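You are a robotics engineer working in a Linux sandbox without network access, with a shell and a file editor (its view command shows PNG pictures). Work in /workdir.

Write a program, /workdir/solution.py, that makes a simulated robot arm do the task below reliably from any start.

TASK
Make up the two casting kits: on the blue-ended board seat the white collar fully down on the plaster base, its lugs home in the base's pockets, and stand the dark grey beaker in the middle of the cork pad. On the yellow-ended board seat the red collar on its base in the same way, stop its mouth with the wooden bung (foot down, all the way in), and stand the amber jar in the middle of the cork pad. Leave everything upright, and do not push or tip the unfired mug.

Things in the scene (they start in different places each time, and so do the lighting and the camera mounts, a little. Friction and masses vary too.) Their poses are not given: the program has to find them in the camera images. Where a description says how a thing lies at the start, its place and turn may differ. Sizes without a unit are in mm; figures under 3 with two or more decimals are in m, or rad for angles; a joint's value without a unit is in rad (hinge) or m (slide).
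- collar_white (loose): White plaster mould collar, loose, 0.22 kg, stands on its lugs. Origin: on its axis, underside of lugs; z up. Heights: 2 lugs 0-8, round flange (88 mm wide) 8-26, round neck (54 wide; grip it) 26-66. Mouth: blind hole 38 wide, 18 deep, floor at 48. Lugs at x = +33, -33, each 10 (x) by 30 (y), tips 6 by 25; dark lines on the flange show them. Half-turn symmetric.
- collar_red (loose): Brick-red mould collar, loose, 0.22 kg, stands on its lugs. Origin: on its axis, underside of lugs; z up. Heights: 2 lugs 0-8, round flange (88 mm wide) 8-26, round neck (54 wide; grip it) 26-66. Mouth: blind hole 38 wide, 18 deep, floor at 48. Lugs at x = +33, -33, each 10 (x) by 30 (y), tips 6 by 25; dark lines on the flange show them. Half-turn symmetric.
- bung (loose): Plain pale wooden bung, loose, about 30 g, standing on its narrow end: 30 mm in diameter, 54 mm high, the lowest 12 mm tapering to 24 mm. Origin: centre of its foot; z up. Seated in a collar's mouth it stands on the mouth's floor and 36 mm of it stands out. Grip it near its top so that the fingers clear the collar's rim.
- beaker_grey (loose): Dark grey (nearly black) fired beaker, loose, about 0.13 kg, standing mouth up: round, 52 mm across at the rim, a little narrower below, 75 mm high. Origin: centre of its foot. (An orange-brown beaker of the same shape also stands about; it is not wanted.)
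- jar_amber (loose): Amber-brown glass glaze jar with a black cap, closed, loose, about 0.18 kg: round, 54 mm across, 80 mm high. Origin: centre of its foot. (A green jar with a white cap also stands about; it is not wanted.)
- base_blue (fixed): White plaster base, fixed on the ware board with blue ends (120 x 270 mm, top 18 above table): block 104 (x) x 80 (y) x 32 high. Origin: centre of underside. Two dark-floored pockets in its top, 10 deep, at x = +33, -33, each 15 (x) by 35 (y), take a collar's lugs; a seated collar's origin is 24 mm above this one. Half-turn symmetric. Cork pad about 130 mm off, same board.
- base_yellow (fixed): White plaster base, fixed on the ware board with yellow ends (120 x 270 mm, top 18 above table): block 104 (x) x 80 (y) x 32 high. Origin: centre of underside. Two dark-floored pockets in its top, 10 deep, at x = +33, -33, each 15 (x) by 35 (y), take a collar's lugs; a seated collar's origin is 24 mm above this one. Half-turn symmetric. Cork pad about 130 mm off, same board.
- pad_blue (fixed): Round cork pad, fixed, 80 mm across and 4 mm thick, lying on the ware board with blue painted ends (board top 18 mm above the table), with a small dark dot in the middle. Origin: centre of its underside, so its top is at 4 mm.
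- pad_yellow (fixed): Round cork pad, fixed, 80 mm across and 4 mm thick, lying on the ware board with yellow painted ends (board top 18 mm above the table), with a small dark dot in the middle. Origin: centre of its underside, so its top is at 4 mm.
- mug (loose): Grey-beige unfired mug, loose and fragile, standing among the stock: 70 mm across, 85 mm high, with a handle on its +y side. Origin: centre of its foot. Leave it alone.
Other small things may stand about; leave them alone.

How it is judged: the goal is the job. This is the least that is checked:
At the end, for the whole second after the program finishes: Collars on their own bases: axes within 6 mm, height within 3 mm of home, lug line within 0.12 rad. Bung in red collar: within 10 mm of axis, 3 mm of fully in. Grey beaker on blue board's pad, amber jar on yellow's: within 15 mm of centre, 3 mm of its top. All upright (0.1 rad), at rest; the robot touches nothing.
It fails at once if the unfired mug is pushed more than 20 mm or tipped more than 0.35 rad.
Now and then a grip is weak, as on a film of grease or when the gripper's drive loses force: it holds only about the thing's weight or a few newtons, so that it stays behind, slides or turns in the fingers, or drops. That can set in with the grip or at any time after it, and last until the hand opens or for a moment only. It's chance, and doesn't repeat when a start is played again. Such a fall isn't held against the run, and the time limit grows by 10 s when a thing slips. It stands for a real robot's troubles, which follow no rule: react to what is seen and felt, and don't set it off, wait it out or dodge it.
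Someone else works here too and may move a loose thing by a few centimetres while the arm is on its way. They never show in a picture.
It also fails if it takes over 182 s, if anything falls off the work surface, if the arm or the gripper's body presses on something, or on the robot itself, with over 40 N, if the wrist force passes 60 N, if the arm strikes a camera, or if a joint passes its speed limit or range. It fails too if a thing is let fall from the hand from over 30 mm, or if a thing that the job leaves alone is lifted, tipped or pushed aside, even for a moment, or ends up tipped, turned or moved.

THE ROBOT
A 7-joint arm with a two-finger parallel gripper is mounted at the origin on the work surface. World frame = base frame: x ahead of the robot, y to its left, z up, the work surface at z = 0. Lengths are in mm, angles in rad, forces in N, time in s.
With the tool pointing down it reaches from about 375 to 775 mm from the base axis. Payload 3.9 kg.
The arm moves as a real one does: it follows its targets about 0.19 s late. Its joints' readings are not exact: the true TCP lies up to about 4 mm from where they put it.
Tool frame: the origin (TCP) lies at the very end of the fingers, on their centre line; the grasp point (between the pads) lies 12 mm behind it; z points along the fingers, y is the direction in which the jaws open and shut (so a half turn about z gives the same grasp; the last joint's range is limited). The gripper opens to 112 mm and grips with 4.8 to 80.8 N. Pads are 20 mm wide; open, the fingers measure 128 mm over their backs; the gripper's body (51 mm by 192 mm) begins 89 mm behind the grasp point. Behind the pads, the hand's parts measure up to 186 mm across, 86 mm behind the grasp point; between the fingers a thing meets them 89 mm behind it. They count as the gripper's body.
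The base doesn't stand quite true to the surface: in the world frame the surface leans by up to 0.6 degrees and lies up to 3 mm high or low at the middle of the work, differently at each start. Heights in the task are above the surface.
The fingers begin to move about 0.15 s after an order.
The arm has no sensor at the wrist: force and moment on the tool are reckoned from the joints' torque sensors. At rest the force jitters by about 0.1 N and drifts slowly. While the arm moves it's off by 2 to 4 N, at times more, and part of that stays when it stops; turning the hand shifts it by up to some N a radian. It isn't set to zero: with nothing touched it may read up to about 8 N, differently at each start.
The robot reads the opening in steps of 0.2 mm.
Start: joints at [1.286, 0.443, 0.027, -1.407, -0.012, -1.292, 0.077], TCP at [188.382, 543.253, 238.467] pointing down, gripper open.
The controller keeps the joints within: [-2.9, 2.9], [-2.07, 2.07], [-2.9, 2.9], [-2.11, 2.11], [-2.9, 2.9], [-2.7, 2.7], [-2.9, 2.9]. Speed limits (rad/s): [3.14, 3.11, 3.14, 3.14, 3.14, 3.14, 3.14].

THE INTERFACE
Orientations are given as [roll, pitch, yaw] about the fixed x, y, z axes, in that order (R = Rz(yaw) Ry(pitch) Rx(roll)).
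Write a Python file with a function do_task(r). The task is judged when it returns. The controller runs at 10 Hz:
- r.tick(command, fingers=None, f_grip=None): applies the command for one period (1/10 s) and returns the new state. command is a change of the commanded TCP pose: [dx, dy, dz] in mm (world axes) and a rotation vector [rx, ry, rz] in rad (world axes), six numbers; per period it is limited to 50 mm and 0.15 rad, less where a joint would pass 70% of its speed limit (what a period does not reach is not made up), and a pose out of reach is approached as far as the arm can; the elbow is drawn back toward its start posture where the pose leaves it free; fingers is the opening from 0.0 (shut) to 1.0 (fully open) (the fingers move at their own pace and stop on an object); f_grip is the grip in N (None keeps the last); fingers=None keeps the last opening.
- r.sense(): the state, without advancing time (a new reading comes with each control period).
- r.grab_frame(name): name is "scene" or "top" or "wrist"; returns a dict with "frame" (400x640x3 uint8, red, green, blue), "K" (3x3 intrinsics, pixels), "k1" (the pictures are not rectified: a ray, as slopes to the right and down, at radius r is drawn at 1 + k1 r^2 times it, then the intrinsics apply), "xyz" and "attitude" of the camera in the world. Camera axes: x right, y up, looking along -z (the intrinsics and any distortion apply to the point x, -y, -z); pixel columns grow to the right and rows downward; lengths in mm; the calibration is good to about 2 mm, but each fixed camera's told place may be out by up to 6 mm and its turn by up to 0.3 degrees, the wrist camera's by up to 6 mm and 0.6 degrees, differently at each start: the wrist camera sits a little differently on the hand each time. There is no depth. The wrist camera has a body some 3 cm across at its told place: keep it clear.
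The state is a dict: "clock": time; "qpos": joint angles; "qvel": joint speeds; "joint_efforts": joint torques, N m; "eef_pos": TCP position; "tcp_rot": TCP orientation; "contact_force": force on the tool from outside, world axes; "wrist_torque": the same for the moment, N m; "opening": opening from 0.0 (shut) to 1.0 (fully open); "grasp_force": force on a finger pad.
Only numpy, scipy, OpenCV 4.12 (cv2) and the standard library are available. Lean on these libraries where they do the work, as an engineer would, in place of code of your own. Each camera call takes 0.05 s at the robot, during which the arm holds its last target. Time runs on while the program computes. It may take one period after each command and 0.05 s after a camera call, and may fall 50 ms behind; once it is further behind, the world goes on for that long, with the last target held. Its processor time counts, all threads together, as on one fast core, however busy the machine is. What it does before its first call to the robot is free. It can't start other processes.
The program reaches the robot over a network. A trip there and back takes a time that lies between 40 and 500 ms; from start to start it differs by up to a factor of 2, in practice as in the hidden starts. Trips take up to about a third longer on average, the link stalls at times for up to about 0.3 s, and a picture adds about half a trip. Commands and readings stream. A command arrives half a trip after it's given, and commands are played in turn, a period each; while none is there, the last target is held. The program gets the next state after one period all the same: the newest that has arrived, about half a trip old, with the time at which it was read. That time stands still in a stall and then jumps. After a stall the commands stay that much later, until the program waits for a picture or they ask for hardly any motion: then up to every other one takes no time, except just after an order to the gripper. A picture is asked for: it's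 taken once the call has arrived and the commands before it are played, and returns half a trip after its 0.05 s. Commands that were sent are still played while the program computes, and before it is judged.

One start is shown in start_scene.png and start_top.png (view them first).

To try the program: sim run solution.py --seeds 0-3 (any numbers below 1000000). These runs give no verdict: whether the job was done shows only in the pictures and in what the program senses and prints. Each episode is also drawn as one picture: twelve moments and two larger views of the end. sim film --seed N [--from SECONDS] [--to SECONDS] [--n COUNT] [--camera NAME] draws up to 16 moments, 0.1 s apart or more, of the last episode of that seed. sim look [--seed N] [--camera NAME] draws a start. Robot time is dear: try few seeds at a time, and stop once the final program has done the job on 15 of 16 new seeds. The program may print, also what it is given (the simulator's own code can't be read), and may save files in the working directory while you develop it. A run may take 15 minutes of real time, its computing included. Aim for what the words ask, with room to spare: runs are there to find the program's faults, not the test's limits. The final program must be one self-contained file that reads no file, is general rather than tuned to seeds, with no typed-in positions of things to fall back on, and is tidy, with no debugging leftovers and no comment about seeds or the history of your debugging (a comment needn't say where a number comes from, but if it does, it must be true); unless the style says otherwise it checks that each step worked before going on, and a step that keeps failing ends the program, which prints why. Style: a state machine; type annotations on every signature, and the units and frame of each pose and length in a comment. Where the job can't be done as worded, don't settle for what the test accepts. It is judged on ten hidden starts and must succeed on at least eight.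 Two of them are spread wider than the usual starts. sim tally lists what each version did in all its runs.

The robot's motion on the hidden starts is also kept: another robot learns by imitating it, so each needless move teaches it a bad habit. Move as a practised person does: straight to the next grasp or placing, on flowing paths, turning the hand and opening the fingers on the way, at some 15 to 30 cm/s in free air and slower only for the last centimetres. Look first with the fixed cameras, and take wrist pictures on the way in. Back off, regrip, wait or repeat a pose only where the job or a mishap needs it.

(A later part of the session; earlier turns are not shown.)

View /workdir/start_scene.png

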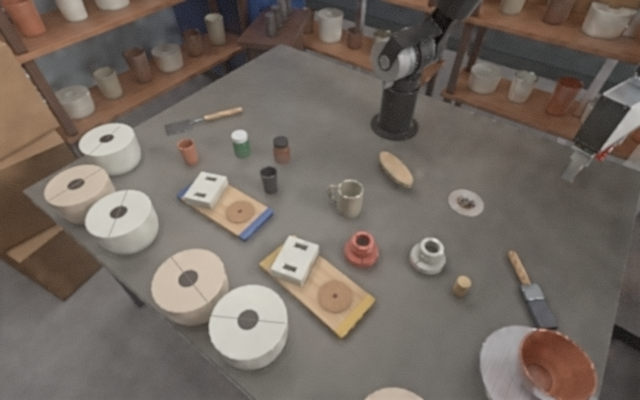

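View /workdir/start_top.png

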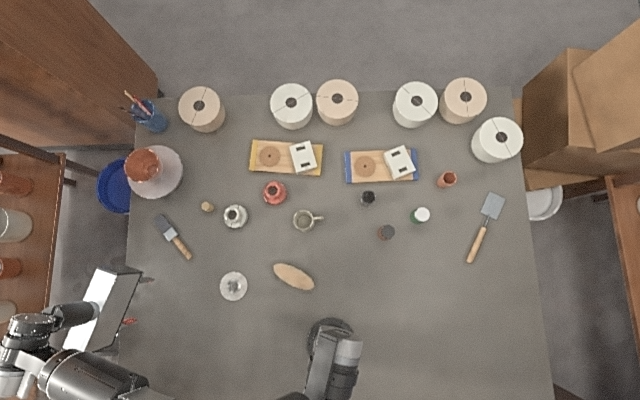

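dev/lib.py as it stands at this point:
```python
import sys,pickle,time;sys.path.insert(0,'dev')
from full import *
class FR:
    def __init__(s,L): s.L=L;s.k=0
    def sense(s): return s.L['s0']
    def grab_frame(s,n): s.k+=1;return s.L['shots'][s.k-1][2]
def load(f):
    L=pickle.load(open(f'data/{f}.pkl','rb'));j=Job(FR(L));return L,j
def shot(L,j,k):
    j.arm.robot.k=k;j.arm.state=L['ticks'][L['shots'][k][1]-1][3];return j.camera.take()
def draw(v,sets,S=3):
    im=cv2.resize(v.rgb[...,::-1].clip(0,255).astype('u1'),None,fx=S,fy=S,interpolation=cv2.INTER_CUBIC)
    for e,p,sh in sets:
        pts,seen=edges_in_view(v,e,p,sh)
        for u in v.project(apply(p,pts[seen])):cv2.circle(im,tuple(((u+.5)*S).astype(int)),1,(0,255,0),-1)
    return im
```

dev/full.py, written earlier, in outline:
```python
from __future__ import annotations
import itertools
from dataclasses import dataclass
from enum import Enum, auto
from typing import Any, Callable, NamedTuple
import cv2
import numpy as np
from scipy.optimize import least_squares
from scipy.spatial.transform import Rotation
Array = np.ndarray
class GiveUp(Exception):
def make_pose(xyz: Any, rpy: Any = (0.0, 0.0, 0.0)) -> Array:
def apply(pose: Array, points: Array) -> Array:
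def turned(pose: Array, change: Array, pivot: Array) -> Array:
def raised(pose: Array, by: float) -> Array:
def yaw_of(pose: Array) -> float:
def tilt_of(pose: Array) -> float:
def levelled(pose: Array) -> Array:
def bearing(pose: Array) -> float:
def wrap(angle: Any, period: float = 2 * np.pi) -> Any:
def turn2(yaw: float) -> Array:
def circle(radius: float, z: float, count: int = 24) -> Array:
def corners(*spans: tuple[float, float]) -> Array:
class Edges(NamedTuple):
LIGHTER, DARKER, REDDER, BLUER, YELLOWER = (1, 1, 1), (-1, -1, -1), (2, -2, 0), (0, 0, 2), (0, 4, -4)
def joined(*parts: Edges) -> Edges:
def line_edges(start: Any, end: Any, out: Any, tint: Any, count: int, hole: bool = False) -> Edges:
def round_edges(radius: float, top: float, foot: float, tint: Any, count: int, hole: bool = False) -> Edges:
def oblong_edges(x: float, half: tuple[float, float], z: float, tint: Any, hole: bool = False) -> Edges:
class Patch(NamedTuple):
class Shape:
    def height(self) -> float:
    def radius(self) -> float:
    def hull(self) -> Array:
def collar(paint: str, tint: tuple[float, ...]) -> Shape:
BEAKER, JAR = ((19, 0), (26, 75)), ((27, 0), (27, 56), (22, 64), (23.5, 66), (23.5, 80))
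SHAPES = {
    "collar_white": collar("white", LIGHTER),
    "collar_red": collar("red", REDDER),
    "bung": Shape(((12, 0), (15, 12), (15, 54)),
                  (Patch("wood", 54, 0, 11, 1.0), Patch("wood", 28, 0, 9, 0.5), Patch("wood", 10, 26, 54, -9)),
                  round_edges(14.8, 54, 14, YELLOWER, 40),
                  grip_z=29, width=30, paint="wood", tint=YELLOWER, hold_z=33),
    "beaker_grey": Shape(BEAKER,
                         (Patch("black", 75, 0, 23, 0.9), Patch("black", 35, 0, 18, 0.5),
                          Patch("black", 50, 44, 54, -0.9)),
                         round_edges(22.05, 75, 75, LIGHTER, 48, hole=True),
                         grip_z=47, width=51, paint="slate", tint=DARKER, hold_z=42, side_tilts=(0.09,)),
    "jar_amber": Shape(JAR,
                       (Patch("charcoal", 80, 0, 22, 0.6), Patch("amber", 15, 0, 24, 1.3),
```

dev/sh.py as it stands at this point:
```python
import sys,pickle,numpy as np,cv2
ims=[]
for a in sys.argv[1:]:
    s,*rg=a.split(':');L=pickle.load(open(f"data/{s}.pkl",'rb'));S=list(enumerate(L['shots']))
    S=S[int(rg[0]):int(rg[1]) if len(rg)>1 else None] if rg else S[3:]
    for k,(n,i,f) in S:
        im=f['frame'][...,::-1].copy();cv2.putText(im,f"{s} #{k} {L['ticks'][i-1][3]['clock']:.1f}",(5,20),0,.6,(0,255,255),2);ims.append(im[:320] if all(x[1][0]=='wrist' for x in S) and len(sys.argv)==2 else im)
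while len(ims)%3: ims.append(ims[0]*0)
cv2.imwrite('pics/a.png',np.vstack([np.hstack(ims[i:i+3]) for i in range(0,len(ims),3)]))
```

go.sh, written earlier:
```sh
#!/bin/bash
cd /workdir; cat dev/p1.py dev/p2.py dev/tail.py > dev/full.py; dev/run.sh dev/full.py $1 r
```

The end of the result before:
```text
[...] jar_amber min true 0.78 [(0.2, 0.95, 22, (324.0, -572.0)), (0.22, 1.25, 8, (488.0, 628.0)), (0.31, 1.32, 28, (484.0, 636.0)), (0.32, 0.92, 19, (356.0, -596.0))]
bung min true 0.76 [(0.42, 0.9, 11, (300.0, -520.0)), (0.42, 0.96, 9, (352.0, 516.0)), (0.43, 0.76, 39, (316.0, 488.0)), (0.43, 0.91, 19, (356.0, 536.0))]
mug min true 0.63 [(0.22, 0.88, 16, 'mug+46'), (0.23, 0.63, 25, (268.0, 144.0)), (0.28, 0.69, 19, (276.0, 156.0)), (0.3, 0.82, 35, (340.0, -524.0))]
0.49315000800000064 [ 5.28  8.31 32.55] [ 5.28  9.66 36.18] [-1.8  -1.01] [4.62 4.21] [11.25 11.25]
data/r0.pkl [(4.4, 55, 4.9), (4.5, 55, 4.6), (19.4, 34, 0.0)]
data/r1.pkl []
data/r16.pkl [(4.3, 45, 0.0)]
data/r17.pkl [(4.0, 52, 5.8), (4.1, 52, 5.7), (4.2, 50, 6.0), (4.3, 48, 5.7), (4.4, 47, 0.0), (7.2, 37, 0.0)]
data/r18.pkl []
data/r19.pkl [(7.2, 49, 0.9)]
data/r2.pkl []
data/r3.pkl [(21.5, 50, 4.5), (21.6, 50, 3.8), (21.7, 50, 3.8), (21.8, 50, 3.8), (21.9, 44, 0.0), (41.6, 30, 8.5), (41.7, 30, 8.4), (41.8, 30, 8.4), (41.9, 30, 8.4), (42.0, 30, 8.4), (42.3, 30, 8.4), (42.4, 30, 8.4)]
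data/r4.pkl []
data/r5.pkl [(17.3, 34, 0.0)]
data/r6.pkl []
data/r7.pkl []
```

```bash
cd /workdir && for s in 22 31 33; do dev/go.sh $s | grep -v -e in_hand -e ' load ' -e 'site False' -e drawn -e ' run$'; done; sim tally | tail -4
```

```text
seed 22: ran (40.53 s, 0.5 s of it while the program computed)
  peaks (forces smoothed over 0.04 s; joint_speed as a share of its limit): {'wrist_N': 28.24, 'joint_speed': 0.38}
  printed:
             aim beaker_grey [416. 220.   0.] [413.85 221.2   -3.95] [0.81 0.92] 0.0
             grasp 50.91 13.893 [0.33 0.43 1.09]
             site True True 176.337 [ 669.77 -216.96   16.8 ] 0.03 [0.71 0.99]
             touch -1.992 [665.5  -84.8   67.21] [-4.17  2.05  7.28] -4.902 17
             verify [ 0.02  0.17 -0.59] 0.0 [1.   0.88]
      9.0 s  beaker_grey is home
             aim collar_white [ 412. -268.    0.] [ 422.   -267.46    0.11] [0.79 0.99] 0.01
             grasp 53.751 13.996 [0.7  0.92 0.76]
             site True False 17.538 [ 667.12 -218.05   16.9 ] 0.031 [0.27 0.95]
             touch 0.611 [ 668.39 -218.84   79.06] [-1.93 -0.38  0.43] -5.626 21
             verify [ 0.5   0.47 -1.5 ] -0.037 [0.86 0.75]
     16.7 s  collar_white is home
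             aim collar_red [ 524. -104.    0.] [ 529.03 -105.3    -1.56] [0.85 0.95] 0.002
             grasp 54.225 13.997 [-0.02  0.12  0.92]
             site True False 14.215 [669.83 233.45  18.39] 0.436 [0.39 0.91]
             touch -1.668 [670.52 234.5   77.07] [-3.76  0.57  2.77] -6.118 26
             verify [ 0.72  0.33 -2.34] -0.001 [0.92 0.97]
     24.7 s  collar_red is home
             aim jar_amber [472. 352.   0.] [476.21 357.95  -0.31] [0.8  0.91] 0.011
             grasp 51.383 14.129 [-0.29 -0.04  0.77]
             touch 0.488 [681.3  106.    68.37] [-2.1   0.81  0.74] -6.237 16
             verify [-0.37 -0.43 -1.85] -0.0 [0.79 0.98]
     31.6 s  jar_amber is home
             aim bung [404. 124.   0.] [407.13 125.01  -1.83] [1.   0.97] 0.0
             grasp 29.599 13.999 [0.46 0.42 1.26]
             touch -1.462 [671.17 234.97 118.62] [-2.39  1.08  4.22] -4.833 20
             verify [ 1.02 -0.26 -0.29] -0.0 [1.   0.95]
     38.8 s  bung is home
     39.1 s  both kits are made up
seed 31: ran (40.1 s, 0.51 s of it while the program computed)
  peaks (forces smoothed over 0.04 s; joint_speed as a share of its limit): {'wrist_N': 26.73, 'joint_speed': 0.37}; upsets: ['collar_white was moved 18 mm at 2.0 s']
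  printed:
             aim collar_white [364. 268.   0.] [362.99 288.5    2.42] [0.91 0.99] 0.016
             grasp 53.514 14.34 [0.29 0.78 1.12]
             site True False 17.658 [ 669.04 -213.76   21.71] 0.168 [0.35 0.94]
             touch 1.274 [ 669.18 -212.39   84.37] [-1.47 -2.11  2.71] -2.485 17
             verify [-0.48  0.42 -0.3 ] 0.01 [0.9  0.88]
      9.6 s  collar_white is home
             aim jar_amber [ 376. -276.    0.] [ 374.6  -277.18    2.51] [0.59 0.77] 0.041
             grasp 50.199 12.841 [0.35 0.63 0.67]
             site True True 60.08 [640.95 105.18  21.59] 0.21 [0.84 0.98]
             touch 4.055 [646.52 236.46  75.99] [-3.33 -2.22  5.11] 0.44 12
             verify [-0.73  1.78  0.52] -0.0 [0.71 0.98]
     17.1 s  jar_amber is home
             aim collar_red [464. 188.   0.] [458.59 190.16   2.55] [0.71 0.97] 0.001
             grasp 53.988 14.113 [-0.58  0.06  0.66]
             site True False 17.7 [641.34 104.5   21.67] 0.211 [0.3  0.96]
             touch 0.997 [639.89 103.73  84.13] [-4.85 -0.05  6.2 ] -3.53 22
             verify [-0.42 -0.58 -0.73] 0.007 [0.91 0.98]
     24.2 s  collar_red is home
             aim beaker_grey [472.   8.   0.] [466.25  10.33   0.74] [1.  0.9] 0.001
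             grasp 49.726 13.712 [0.47 1.18 0.99]
             touch -0.567 [668.47 -82.16  73.62] [-3.81 -3.21 12.62] -2.208 17
             verify [-0.03  0.4  -0.39] 0.0 [1.   0.88]
     31.1 s  beaker_grey is home
             aim bung [ 520. -300.    0.] [ 516.2  -300.76    2.21] [1.   0.97] 0.0
             grasp 29.599 14.244 [0.26 0.69 0.69]
             touch 1.382 [640.77 104.66 125.54] [-2.31 -2.82  5.06] -0.649 16
             verify [-0.97  0.65 -1.11] 0.0 [1.   0.88]
     38.4 s  bung is home
     38.7 s  both kits are made up
seed 33: ran (46.07 s, 0.53 s of it while the program computed)
  peaks (forces smoothed over 0.04 s; joint_speed as a share of its limit): {'wrist_N': 28.21, 'joint_speed': 0.35}; upsets: ['collar_white was moved 18 mm at 20.4 s']
  printed:
             aim jar_amber [368. 292.   0.] [371.88 297.11  -1.29] [0.78 0.84] 0.003
             neighbour beaker_orange [444. 252.] [448. 204.] 1.17
             grasp 52.567 14.053 [-0.32  0.91  0.33]
             site True True 248.143 [658.61  -0.79  16.22] -0.352 [0.85 0.87]
             site True True 116.813 [591.99 323.88  17.93] -0.035 [1.   0.95]
             site True True 209.076 [657.56  -0.69  15.8 ] -0.35 [0.9  0.95]
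             site True True 129.005 [590.95 324.15  16.84] -0.033 [1.   0.95]
             touch -1.314 [592.56 196.06  65.73] [-1.25 -0.89 11.2 ] 1.659 21
             verify [-0.03  0.51 -0.22] 0.0 [0.75 0.97]
      8.8 s  jar_amber is home
             site True True 207.222 [657.46  -0.89  17.19] -0.35 [0.89 0.95]
             site True True 128.414 [590.5  324.11  18.12] -0.031 [0.95 0.94]
             aim collar_red [456. 148.   0.] [457.87 147.91  -0.81] [0.88 1.  ] 0.001
             neighbour beaker_orange [448. 204.] [468. 172.] 1.25
             grasp 53.988 13.994 [0.5  0.45 1.21]
             site True False 2.895 [591.59 324.73  17.96] -0.029 [0.28 0.98]
             touch -1.809 [592.13 325.77  78.17] [-1.64  1.73 12.55] -0.952 25
             verify [ 0.09  0.93 -2.45] -0.015 [0.86 0.95]
     18.2 s  collar_red is home
             aim beaker_grey [ 352. -364.    0.] [ 353.87 -362.37   -2.26] [0.9  0.81] 0.0
             grasp 50.91 13.904 [0.8  0.65 0.36]
             site True True 187.485 [655.58  -4.1   19.94] -0.356 [0.76 0.99]
             touch -3.826 [ 648.81 -133.46   65.55] [1.92 1.19 7.56] -0.014 21
             verify [3.77 0.97 2.96] -0.0 [1.   0.52]
     27.6 s  beaker_grey is not home
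             verify [-0.64  3.71 -1.91] 0.0 [1.   0.73]
     28.9 s  beaker_grey is home
             aim collar_white [ 476. -264.    0.] [ 496.72 -262.33   -1.15] [0.91 0.94] 0.004
             grasp 53.751 14.0 [0.62 0.37 1.17]
             site True False 2.291 [656.74  -3.19  19.85] -0.356 [0.23 1.  ]
             touch -4.602 [657.29  -2.3   77.22] [ 1.12 -0.61  7.54] 1.786 28
             verify [-0.53  0.62 -5.13] 0.012 [0.89 0.84]
     37.5 s  collar_white is home
             aim bung [480.  28.   0.] [477.57  28.04  -1.19] [0.62 0.96] 0.0
             grasp 29.599 13.997 [0.38 0.33 1.19]
             touch -2.174 [591.25 326.32 118.78] [ 0.62 -0.67  8.15] 1.366 21
             verify [ 0.44  0.34 -1.2 ] 0.0 [1. 1.]
     44.3 s  bung is home
     44.7 s  both kits are made up
version 10, dev/full.py: 4 runs, on seeds 16-19; peak wrist force 32 N, highest fall 0 mm, largest shift of a thing to be left alone 0 mm
version 11, dev/fulld.py: 4 runs, on seeds 20-23; peak wrist force 60 N, highest fall 91 mm, largest shift of a thing to be left alone 0 mm
version 12, dev/full.py: 3 runs, on seeds 22,31,33; peak wrist force 28 N, highest fall 0 mm, largest shift of a thing to be left alone 0 mm
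The program as it stands hasn't run.
```

```bash
cd /workdir && cat > dev/t20.py <<'EOF'
from lib import *
import full,glob
full.DEBUG=lambda *a:None
E=[];Wh=[]
for f in('r3','r4','r5','r6','r16','r17','r18','r19','r22','r31','r33','d20','d21','d23'):
    L,j=load(f);N=L['notes'];name=None
    for n,(i,a) in enumerate(N):
        if a[0]=='aim':name=a[1]
        if a[0]=='in_hand':ih=a[1];ii=i
        if a[0]=='touch' and name.startswith('collar') and abs(a[1])<6:
            truth=a[2][2]-ih[2]-24
            k=max(k for k,s in enumerate(L['shots']) if s[1]<=ii and s[0]=='wrist');v,tcp=shot(L,j,k)
            v.hide(apply(tcp@make_pose(ih,(np.pi,0,0)),SHAPES['collar_red'].hull),3)
            b=min(j.world.bases.values(),key=lambda b:np.linalg.norm(b.pose[:2,3]-a[2][:2]))
            ft=fit_edges(v,BASE_EDGES,b.pose,(6,6,4,.002,.002,.08),18)
            wh=[(round(c[3]),round(c[4][2]-truth,1)) for _,c in N[:n] if c[0]=='site' and c[1] and c[2] and c[6][1]>.7 and np.linalg.norm(c[4][:2]-a[2][:2])<30]
            S=Surface()
            for _,c in N[:n]:
                if c[0]=='aim' and c[4][1]>.55 and c[3][2]<10:S.add(c[3][:2],c[3][2],2.5)
            print(f,name,'used',round(-a[1],1),'corner',round(ft.pose[2,3]-truth,1),round(ft.seen,2),'aims',round(S.height(a[2][:2])+18-truth,1),wh)
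            E.append((-a[1],ft.pose[2,3]-truth,S.height(a[2][:2])+18-truth));Wh+=wh
E=np.array(E);print(E.mean(0),E.std(0));Wh=np.array(Wh)
for lo,hi in((0,130),(130,200),(200,400)):m=(Wh[:,0]>=lo)&(Wh[:,0]<hi);print(lo,m.sum(),Wh[m,1].mean(),Wh[m,1].std())
EOF
python3 dev/t20.py; python3 dev/sh.py r33:3:4 r33:7:8 r33:10:14 r16:15:16
```

View /workdir/pics/a.png

```text
r3 collar_white used -0.3 corner 0.3 0.39 aims 0.1 [(110, np.float64(-0.4))]
r3 collar_red used 1.0 corner 0.3 0.49 aims -0.3 [(119, np.float64(1.0))]
r4 collar_red used 0.2 corner -0.1 0.47 aims -1.2 [(84, np.float64(0.1))]
r4 collar_white used 2.0 corner 1.3 0.37 aims -0.0 [(113, np.float64(2.0))]
r5 collar_red used -1.1 corner -1.0 0.26 aims -1.1 [(183, np.float64(-2.2)), (92, np.float64(-1.1))]
r5 collar_white used 1.1 corner 1.8 0.36 aims -0.2 [(109, np.float64(0.2)), (119, np.float64(0.6)), (125, np.float64(1.0))]
r6 collar_red used -0.3 corner -1.1 0.45 aims -1.0 [(113, np.float64(-0.0))]
r6 collar_white used -0.7 corner -0.9 0.5 aims -0.0 [(149, np.float64(-0.1)), (68, np.float64(-0.7))]
r16 collar_red used -0.4 corner 0.5 0.51 aims -0.2 [(223, np.float64(0.3)), (91, np.float64(-0.6))]
r16 collar_white used -0.5 corner -0.9 0.49 aims -1.3 [(78, np.float64(-0.4))]
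r17 collar_red used 0.2 corner -0.7 0.49 aims -0.2 [(57, np.float64(0.3))]
r17 collar_white used -3.8 corner -4.8 0.31 aims -4.2 [(163, np.float64(-5.0)), (162, np.float64(-4.9)), (141, np.float64(-4.1)), (127, np.float64(-3.6))]
r18 collar_white used -0.1 corner -1.4 0.43 aims -3.0 [(79, np.float64(0.8))]
r18 collar_red used 0.2 corner 0.1 0.55 aims -1.7 []
r19 collar_white used -2.5 corner -1.9 0.34 aims -4.0 [(125, np.float64(-2.6))]
r19 collar_red used -2.5 corner -4.4 0.2 aims -2.1 [(198, np.float64(-3.3)), (71, np.float64(-2.3))]
r22 collar_white used -0.6 corner 1.0 0.29 aims -0.1 [(176, np.float64(-0.7))]
r22 collar_red used 1.7 corner 3.2 0.39 aims -0.1 []
r31 collar_white used -1.3 corner -0.7 0.35 aims -3.6 []
r31 collar_red used -1.0 corner 0.2 0.3 aims -2.6 [(60, np.float64(-1.1))]
r33 collar_red used 1.8 corner 0.0 0.29 aims 0.9 [(117, np.float64(1.8)), (129, np.float64(0.7)), (128, np.float64(2.0))]
r33 collar_white used 4.6 corner 2.6 0.24 aims 1.8 [(248, np.float64(1.0)), (209, np.float64(0.6)), (207, np.float64(1.9)), (187, np.float64(4.7))]
d20 collar_white used -1.4 corner -1.3 0.26 aims -4.4 []
d20 collar_red used 4.9 corner 4.7 0.26 aims 0.6 []
d21 collar_white used 0.3 corner 0.3 0.28 aims -0.4 []
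d21 collar_red used 0.2 corner -0.2 0.32 aims -2.3 []
d23 collar_red used 2.8 corner 3.0 0.3 aims -1.1 []
d23 collar_white used 1.5 corner 2.2 0.45 aims 0.1 [(122, np.float64(1.0))]
[ 0.21  0.08 -1.12] [1.89 2.02 1.58]
0 22 -0.059090909090909124 1.4205181803927909
130 8 -1.9500000000000002 3.035621847332108
200 4 0.95 0.6020797289396147
```

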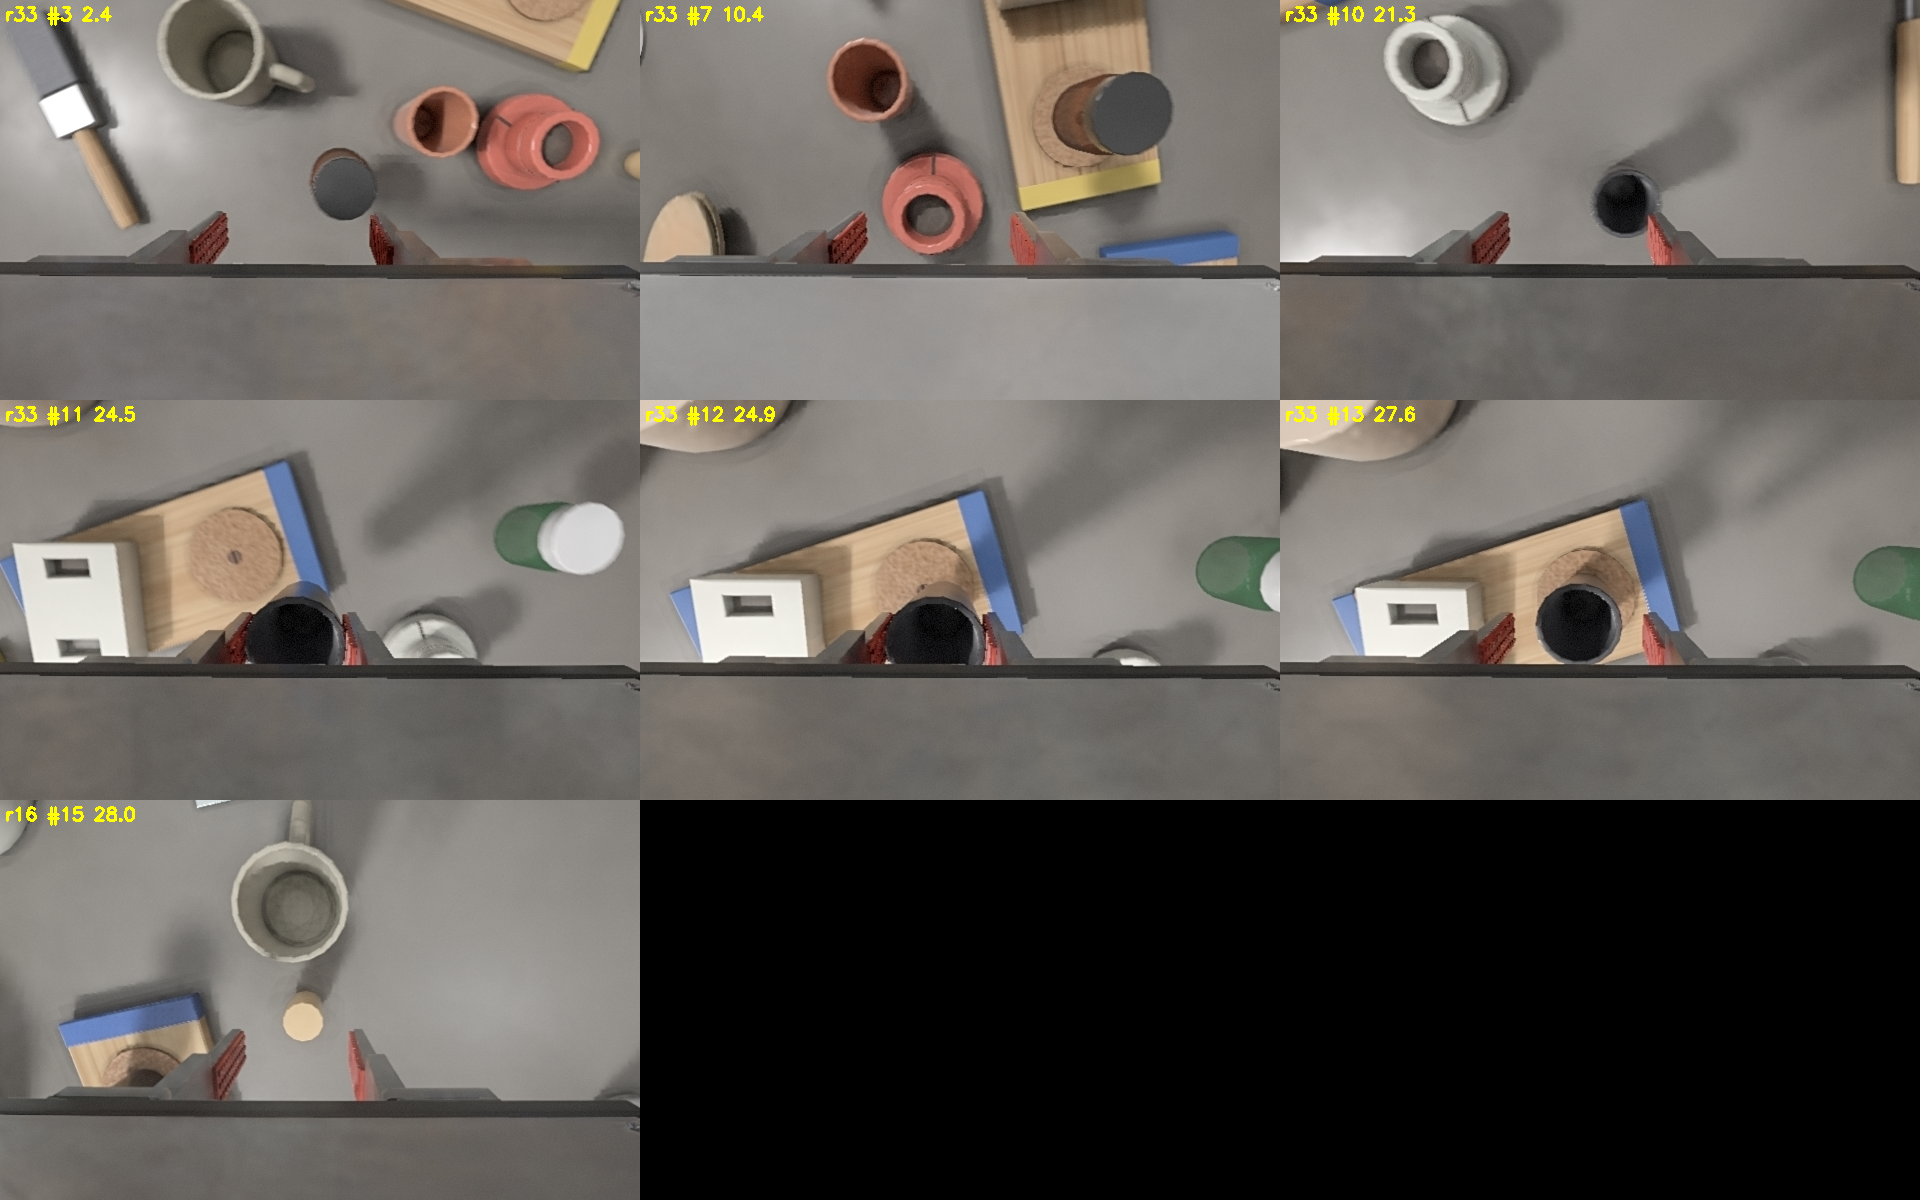

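```bash
cd /workdir && cat > dev/t21.py <<'EOF'
from lib import *
import full,glob
full.DEBUG=lambda *a:None
sh=SHAPES['beaker_grey'];C=[]
for f in('r3','r4','r5','r6','r16','r17','r18','r19','r22','r31','r33','d20','d21','d23'):
    L,j=load(f);N=L['notes'];name=None
    def pic(i):
        k=max(k for k,s in enumerate(L['shots']) if s[1]<=i and s[0]=='wrist');return shot(L,j,k)
    t=None
    for n,(i,a) in enumerate(N):
        if a[0]=='aim':name=a[1];am=(i,a)
        if name!='beaker_grey':continue
        if a[0]=='in_hand':ih=a[1];ii=i
        if a[0]=='touch':t=a
        if a[0]=='verify' and t and abs(t[1])<6 and t[2][2]>50:
            v,tcp=pic(ii);C.append((f,[(pic(am[0])[0],make_pose(am[1][3])),(v,make_pose(apply(tcp,ih))),(pic(i)[0],make_pose(t[2]-[0,0,ih[2]]))]));t=None
I=lambda r,t,n:round_edges(r,75,75,t,n,True)
M=dict(now=sh.edges,x2=I(22.05,(2,2,2),48),both=joined(I(22.05,(2,2,2),48),round_edges(25.4,75,75,DARKER,24)),bothb=joined(I(22.05,(2,2,2),48),round_edges(25.5,75,75,(-4,0,3),24)))
for nm,e in M.items():
  for c,cn in enumerate(('aim','hand','ver')):
    r=[fit_edges(x[c][0],e,x[c][1],(3,3,3,.003,.003,1e-4),7,sh) for f,x in C];print(nm,cn,np.array([f.support for f in r]),'z',np.array([f.pose[2,3]-x[1][c][1][2,3] for f,x in zip(r,C)]).round(1))
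ims=[];e=M[sys.argv[1]]
for c in (1,2):
  for f,x in C:
    v,p=x[c];ft=fit_edges(v,e,p,(3,3,3,.003,.003,1e-4),7,sh);v.rgb=255*(v.rgb/255)**.6;im=draw(v,[(e,ft.pose,sh)],2);im=cv2.getRectSubPix(im,(270,260),tuple((v.project(p[:3,3]+[0,0,70])*2).tolist()));cv2.putText(im,f'{f} {ft.support:.2f}',(5,20),0,.6,(0,255,255),2);ims.append(im)
while len(ims)%7: ims.append(ims[0]*0)
L,j=load('r16');v,_=shot(L,j,15);im=draw(v,[(round_edges(35,85,85,LIGHTER,60,True),make_pose((444,-468,3)),None),(round_edges(35,85,85,LIGHTER,20,True),make_pose((468,-460,3)),None)],2)
cv2.imwrite('pics/a.png',np.vstack([np.hstack(ims[i:i+7]) for i in range(0,len(ims),7)]+[np.pad(im[:500],((0,0),(0,610),(0,0)))]))
EOF
python3 dev/t21.py now
```

View /workdir/pics/a.png

```text
now aim [0.94 0.97 0.94 0.93 0.98 0.97 0.95 0.94 0.92 0.9  0.68 0.88 0.88 0.79] z [ 0.2 -1.  -0.6 -0.4  0.1 -0.3 -0.3  0.1 -0.4 -0.2 -1.6 -0.9  0.3 -0.8]
now hand [0.79 0.81 0.75 0.92 0.73 0.63 0.84 0.81 0.66 0.78 0.67 0.93 0.78 0.72] z [-0.9  1.9 -3.  -0.4 -2.2 -2.6  2.1 -2.3 -1.1  0.2 -2.7 -0.4  1.1 -0.5]
now ver [0.88 0.9  0.81 0.94 0.79 0.81 0.94 0.85 0.88 0.85 0.82 0.98 0.92 0.83] z [-0.3  1.2 -2.7 -0.1 -2.9  0.5  3.  -2.   1.4  0.4  3.9 -1.5  0.4  1.7]
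x2 aim [0.91 0.97 0.94 0.95 0.98 0.97 0.98 0.97 0.92 0.9  0.73 0.88 0.88 0.79] z [-0.2 -0.6 -0.4  0.4  0.2 -0.4 -0.2  0.4 -0.5 -0.2 -1.5 -0.3  0.4 -1.2]
x2 hand [0.83 0.85 0.71 0.88 0.73 0.67 0.88 0.84 0.75 0.74 0.67 0.93 0.78 0.8 ] z [-1.2  1.9 -4.9 -0.5 -2.5 -2.3  2.1 -2.2  1.1  0.3 -2.2 -0.4  1.3 -0.4]
x2 ver [0.9  0.94 0.81 0.94 0.77 0.81 0.92 0.83 0.88 0.85 0.84 0.98 0.88 0.83] z [-0.2  1.4 -2.6  0.1 -3.1  0.3  3.1 -2.1  1.5  0.5  4.  -1.3  0.4  2.1]
both aim [0.88 0.75 0.96 0.89 0.93 0.89 0.89 0.87 0.9  0.83 0.72 0.81 0.89 0.69] z [ 0.4  0.1 -0.3  0.8  0.6  0.2  0.7  0.5  0.8  0.1  1.2 -0.3  0.9 -0.4]
both hand [0.9  0.91 0.79 0.78 0.74 0.65 0.9  0.86 0.76 0.74 0.66 0.92 0.86 0.68] z [-0.4  2.3 -0.5 -0.2 -1.3  1.6  2.2 -2.4  1.7  0.5 -0.6  0.1  1.2  1.5]
both ver [0.92 0.93 0.86 0.89 0.82 0.82 0.89 0.89 0.92 0.86 0.86 0.99 0.94 0.83] z [-0.1  1.3 -1.6 -0.3 -1.7  1.2  3.2 -1.2  1.8  0.7  4.4 -1.1  0.3  2.7]
bothb aim [0.88 0.75 0.94 0.89 0.93 0.91 0.86 0.81 0.86 0.86 0.74 0.86 0.85 0.71] z [ 0.  -0.5 -0.5  0.6  0.2  0.   0.3  0.1 -0.   0.   0.7 -0.9  0.5 -0.5]
bothb hand [0.88 0.88 0.78 0.81 0.72 0.71 0.93 0.88 0.78 0.81 0.71 0.95 0.83 0.7 ] z [-0.7  2.1 -1.  -0.3 -1.7  4.8  2.  -2.4  1.6  0.7 -2.  -0.3  1.5  1.3]
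bothb ver [0.92 0.94 0.86 0.9  0.83 0.83 0.93 0.89 0.93 0.89 0.86 0.97 0.92 0.86] z [-0.5  1.  -2.1 -0.3 -2.1  0.5  2.9 -1.6  1.7  0.5  4.  -1.3  0.1  2.3]
```

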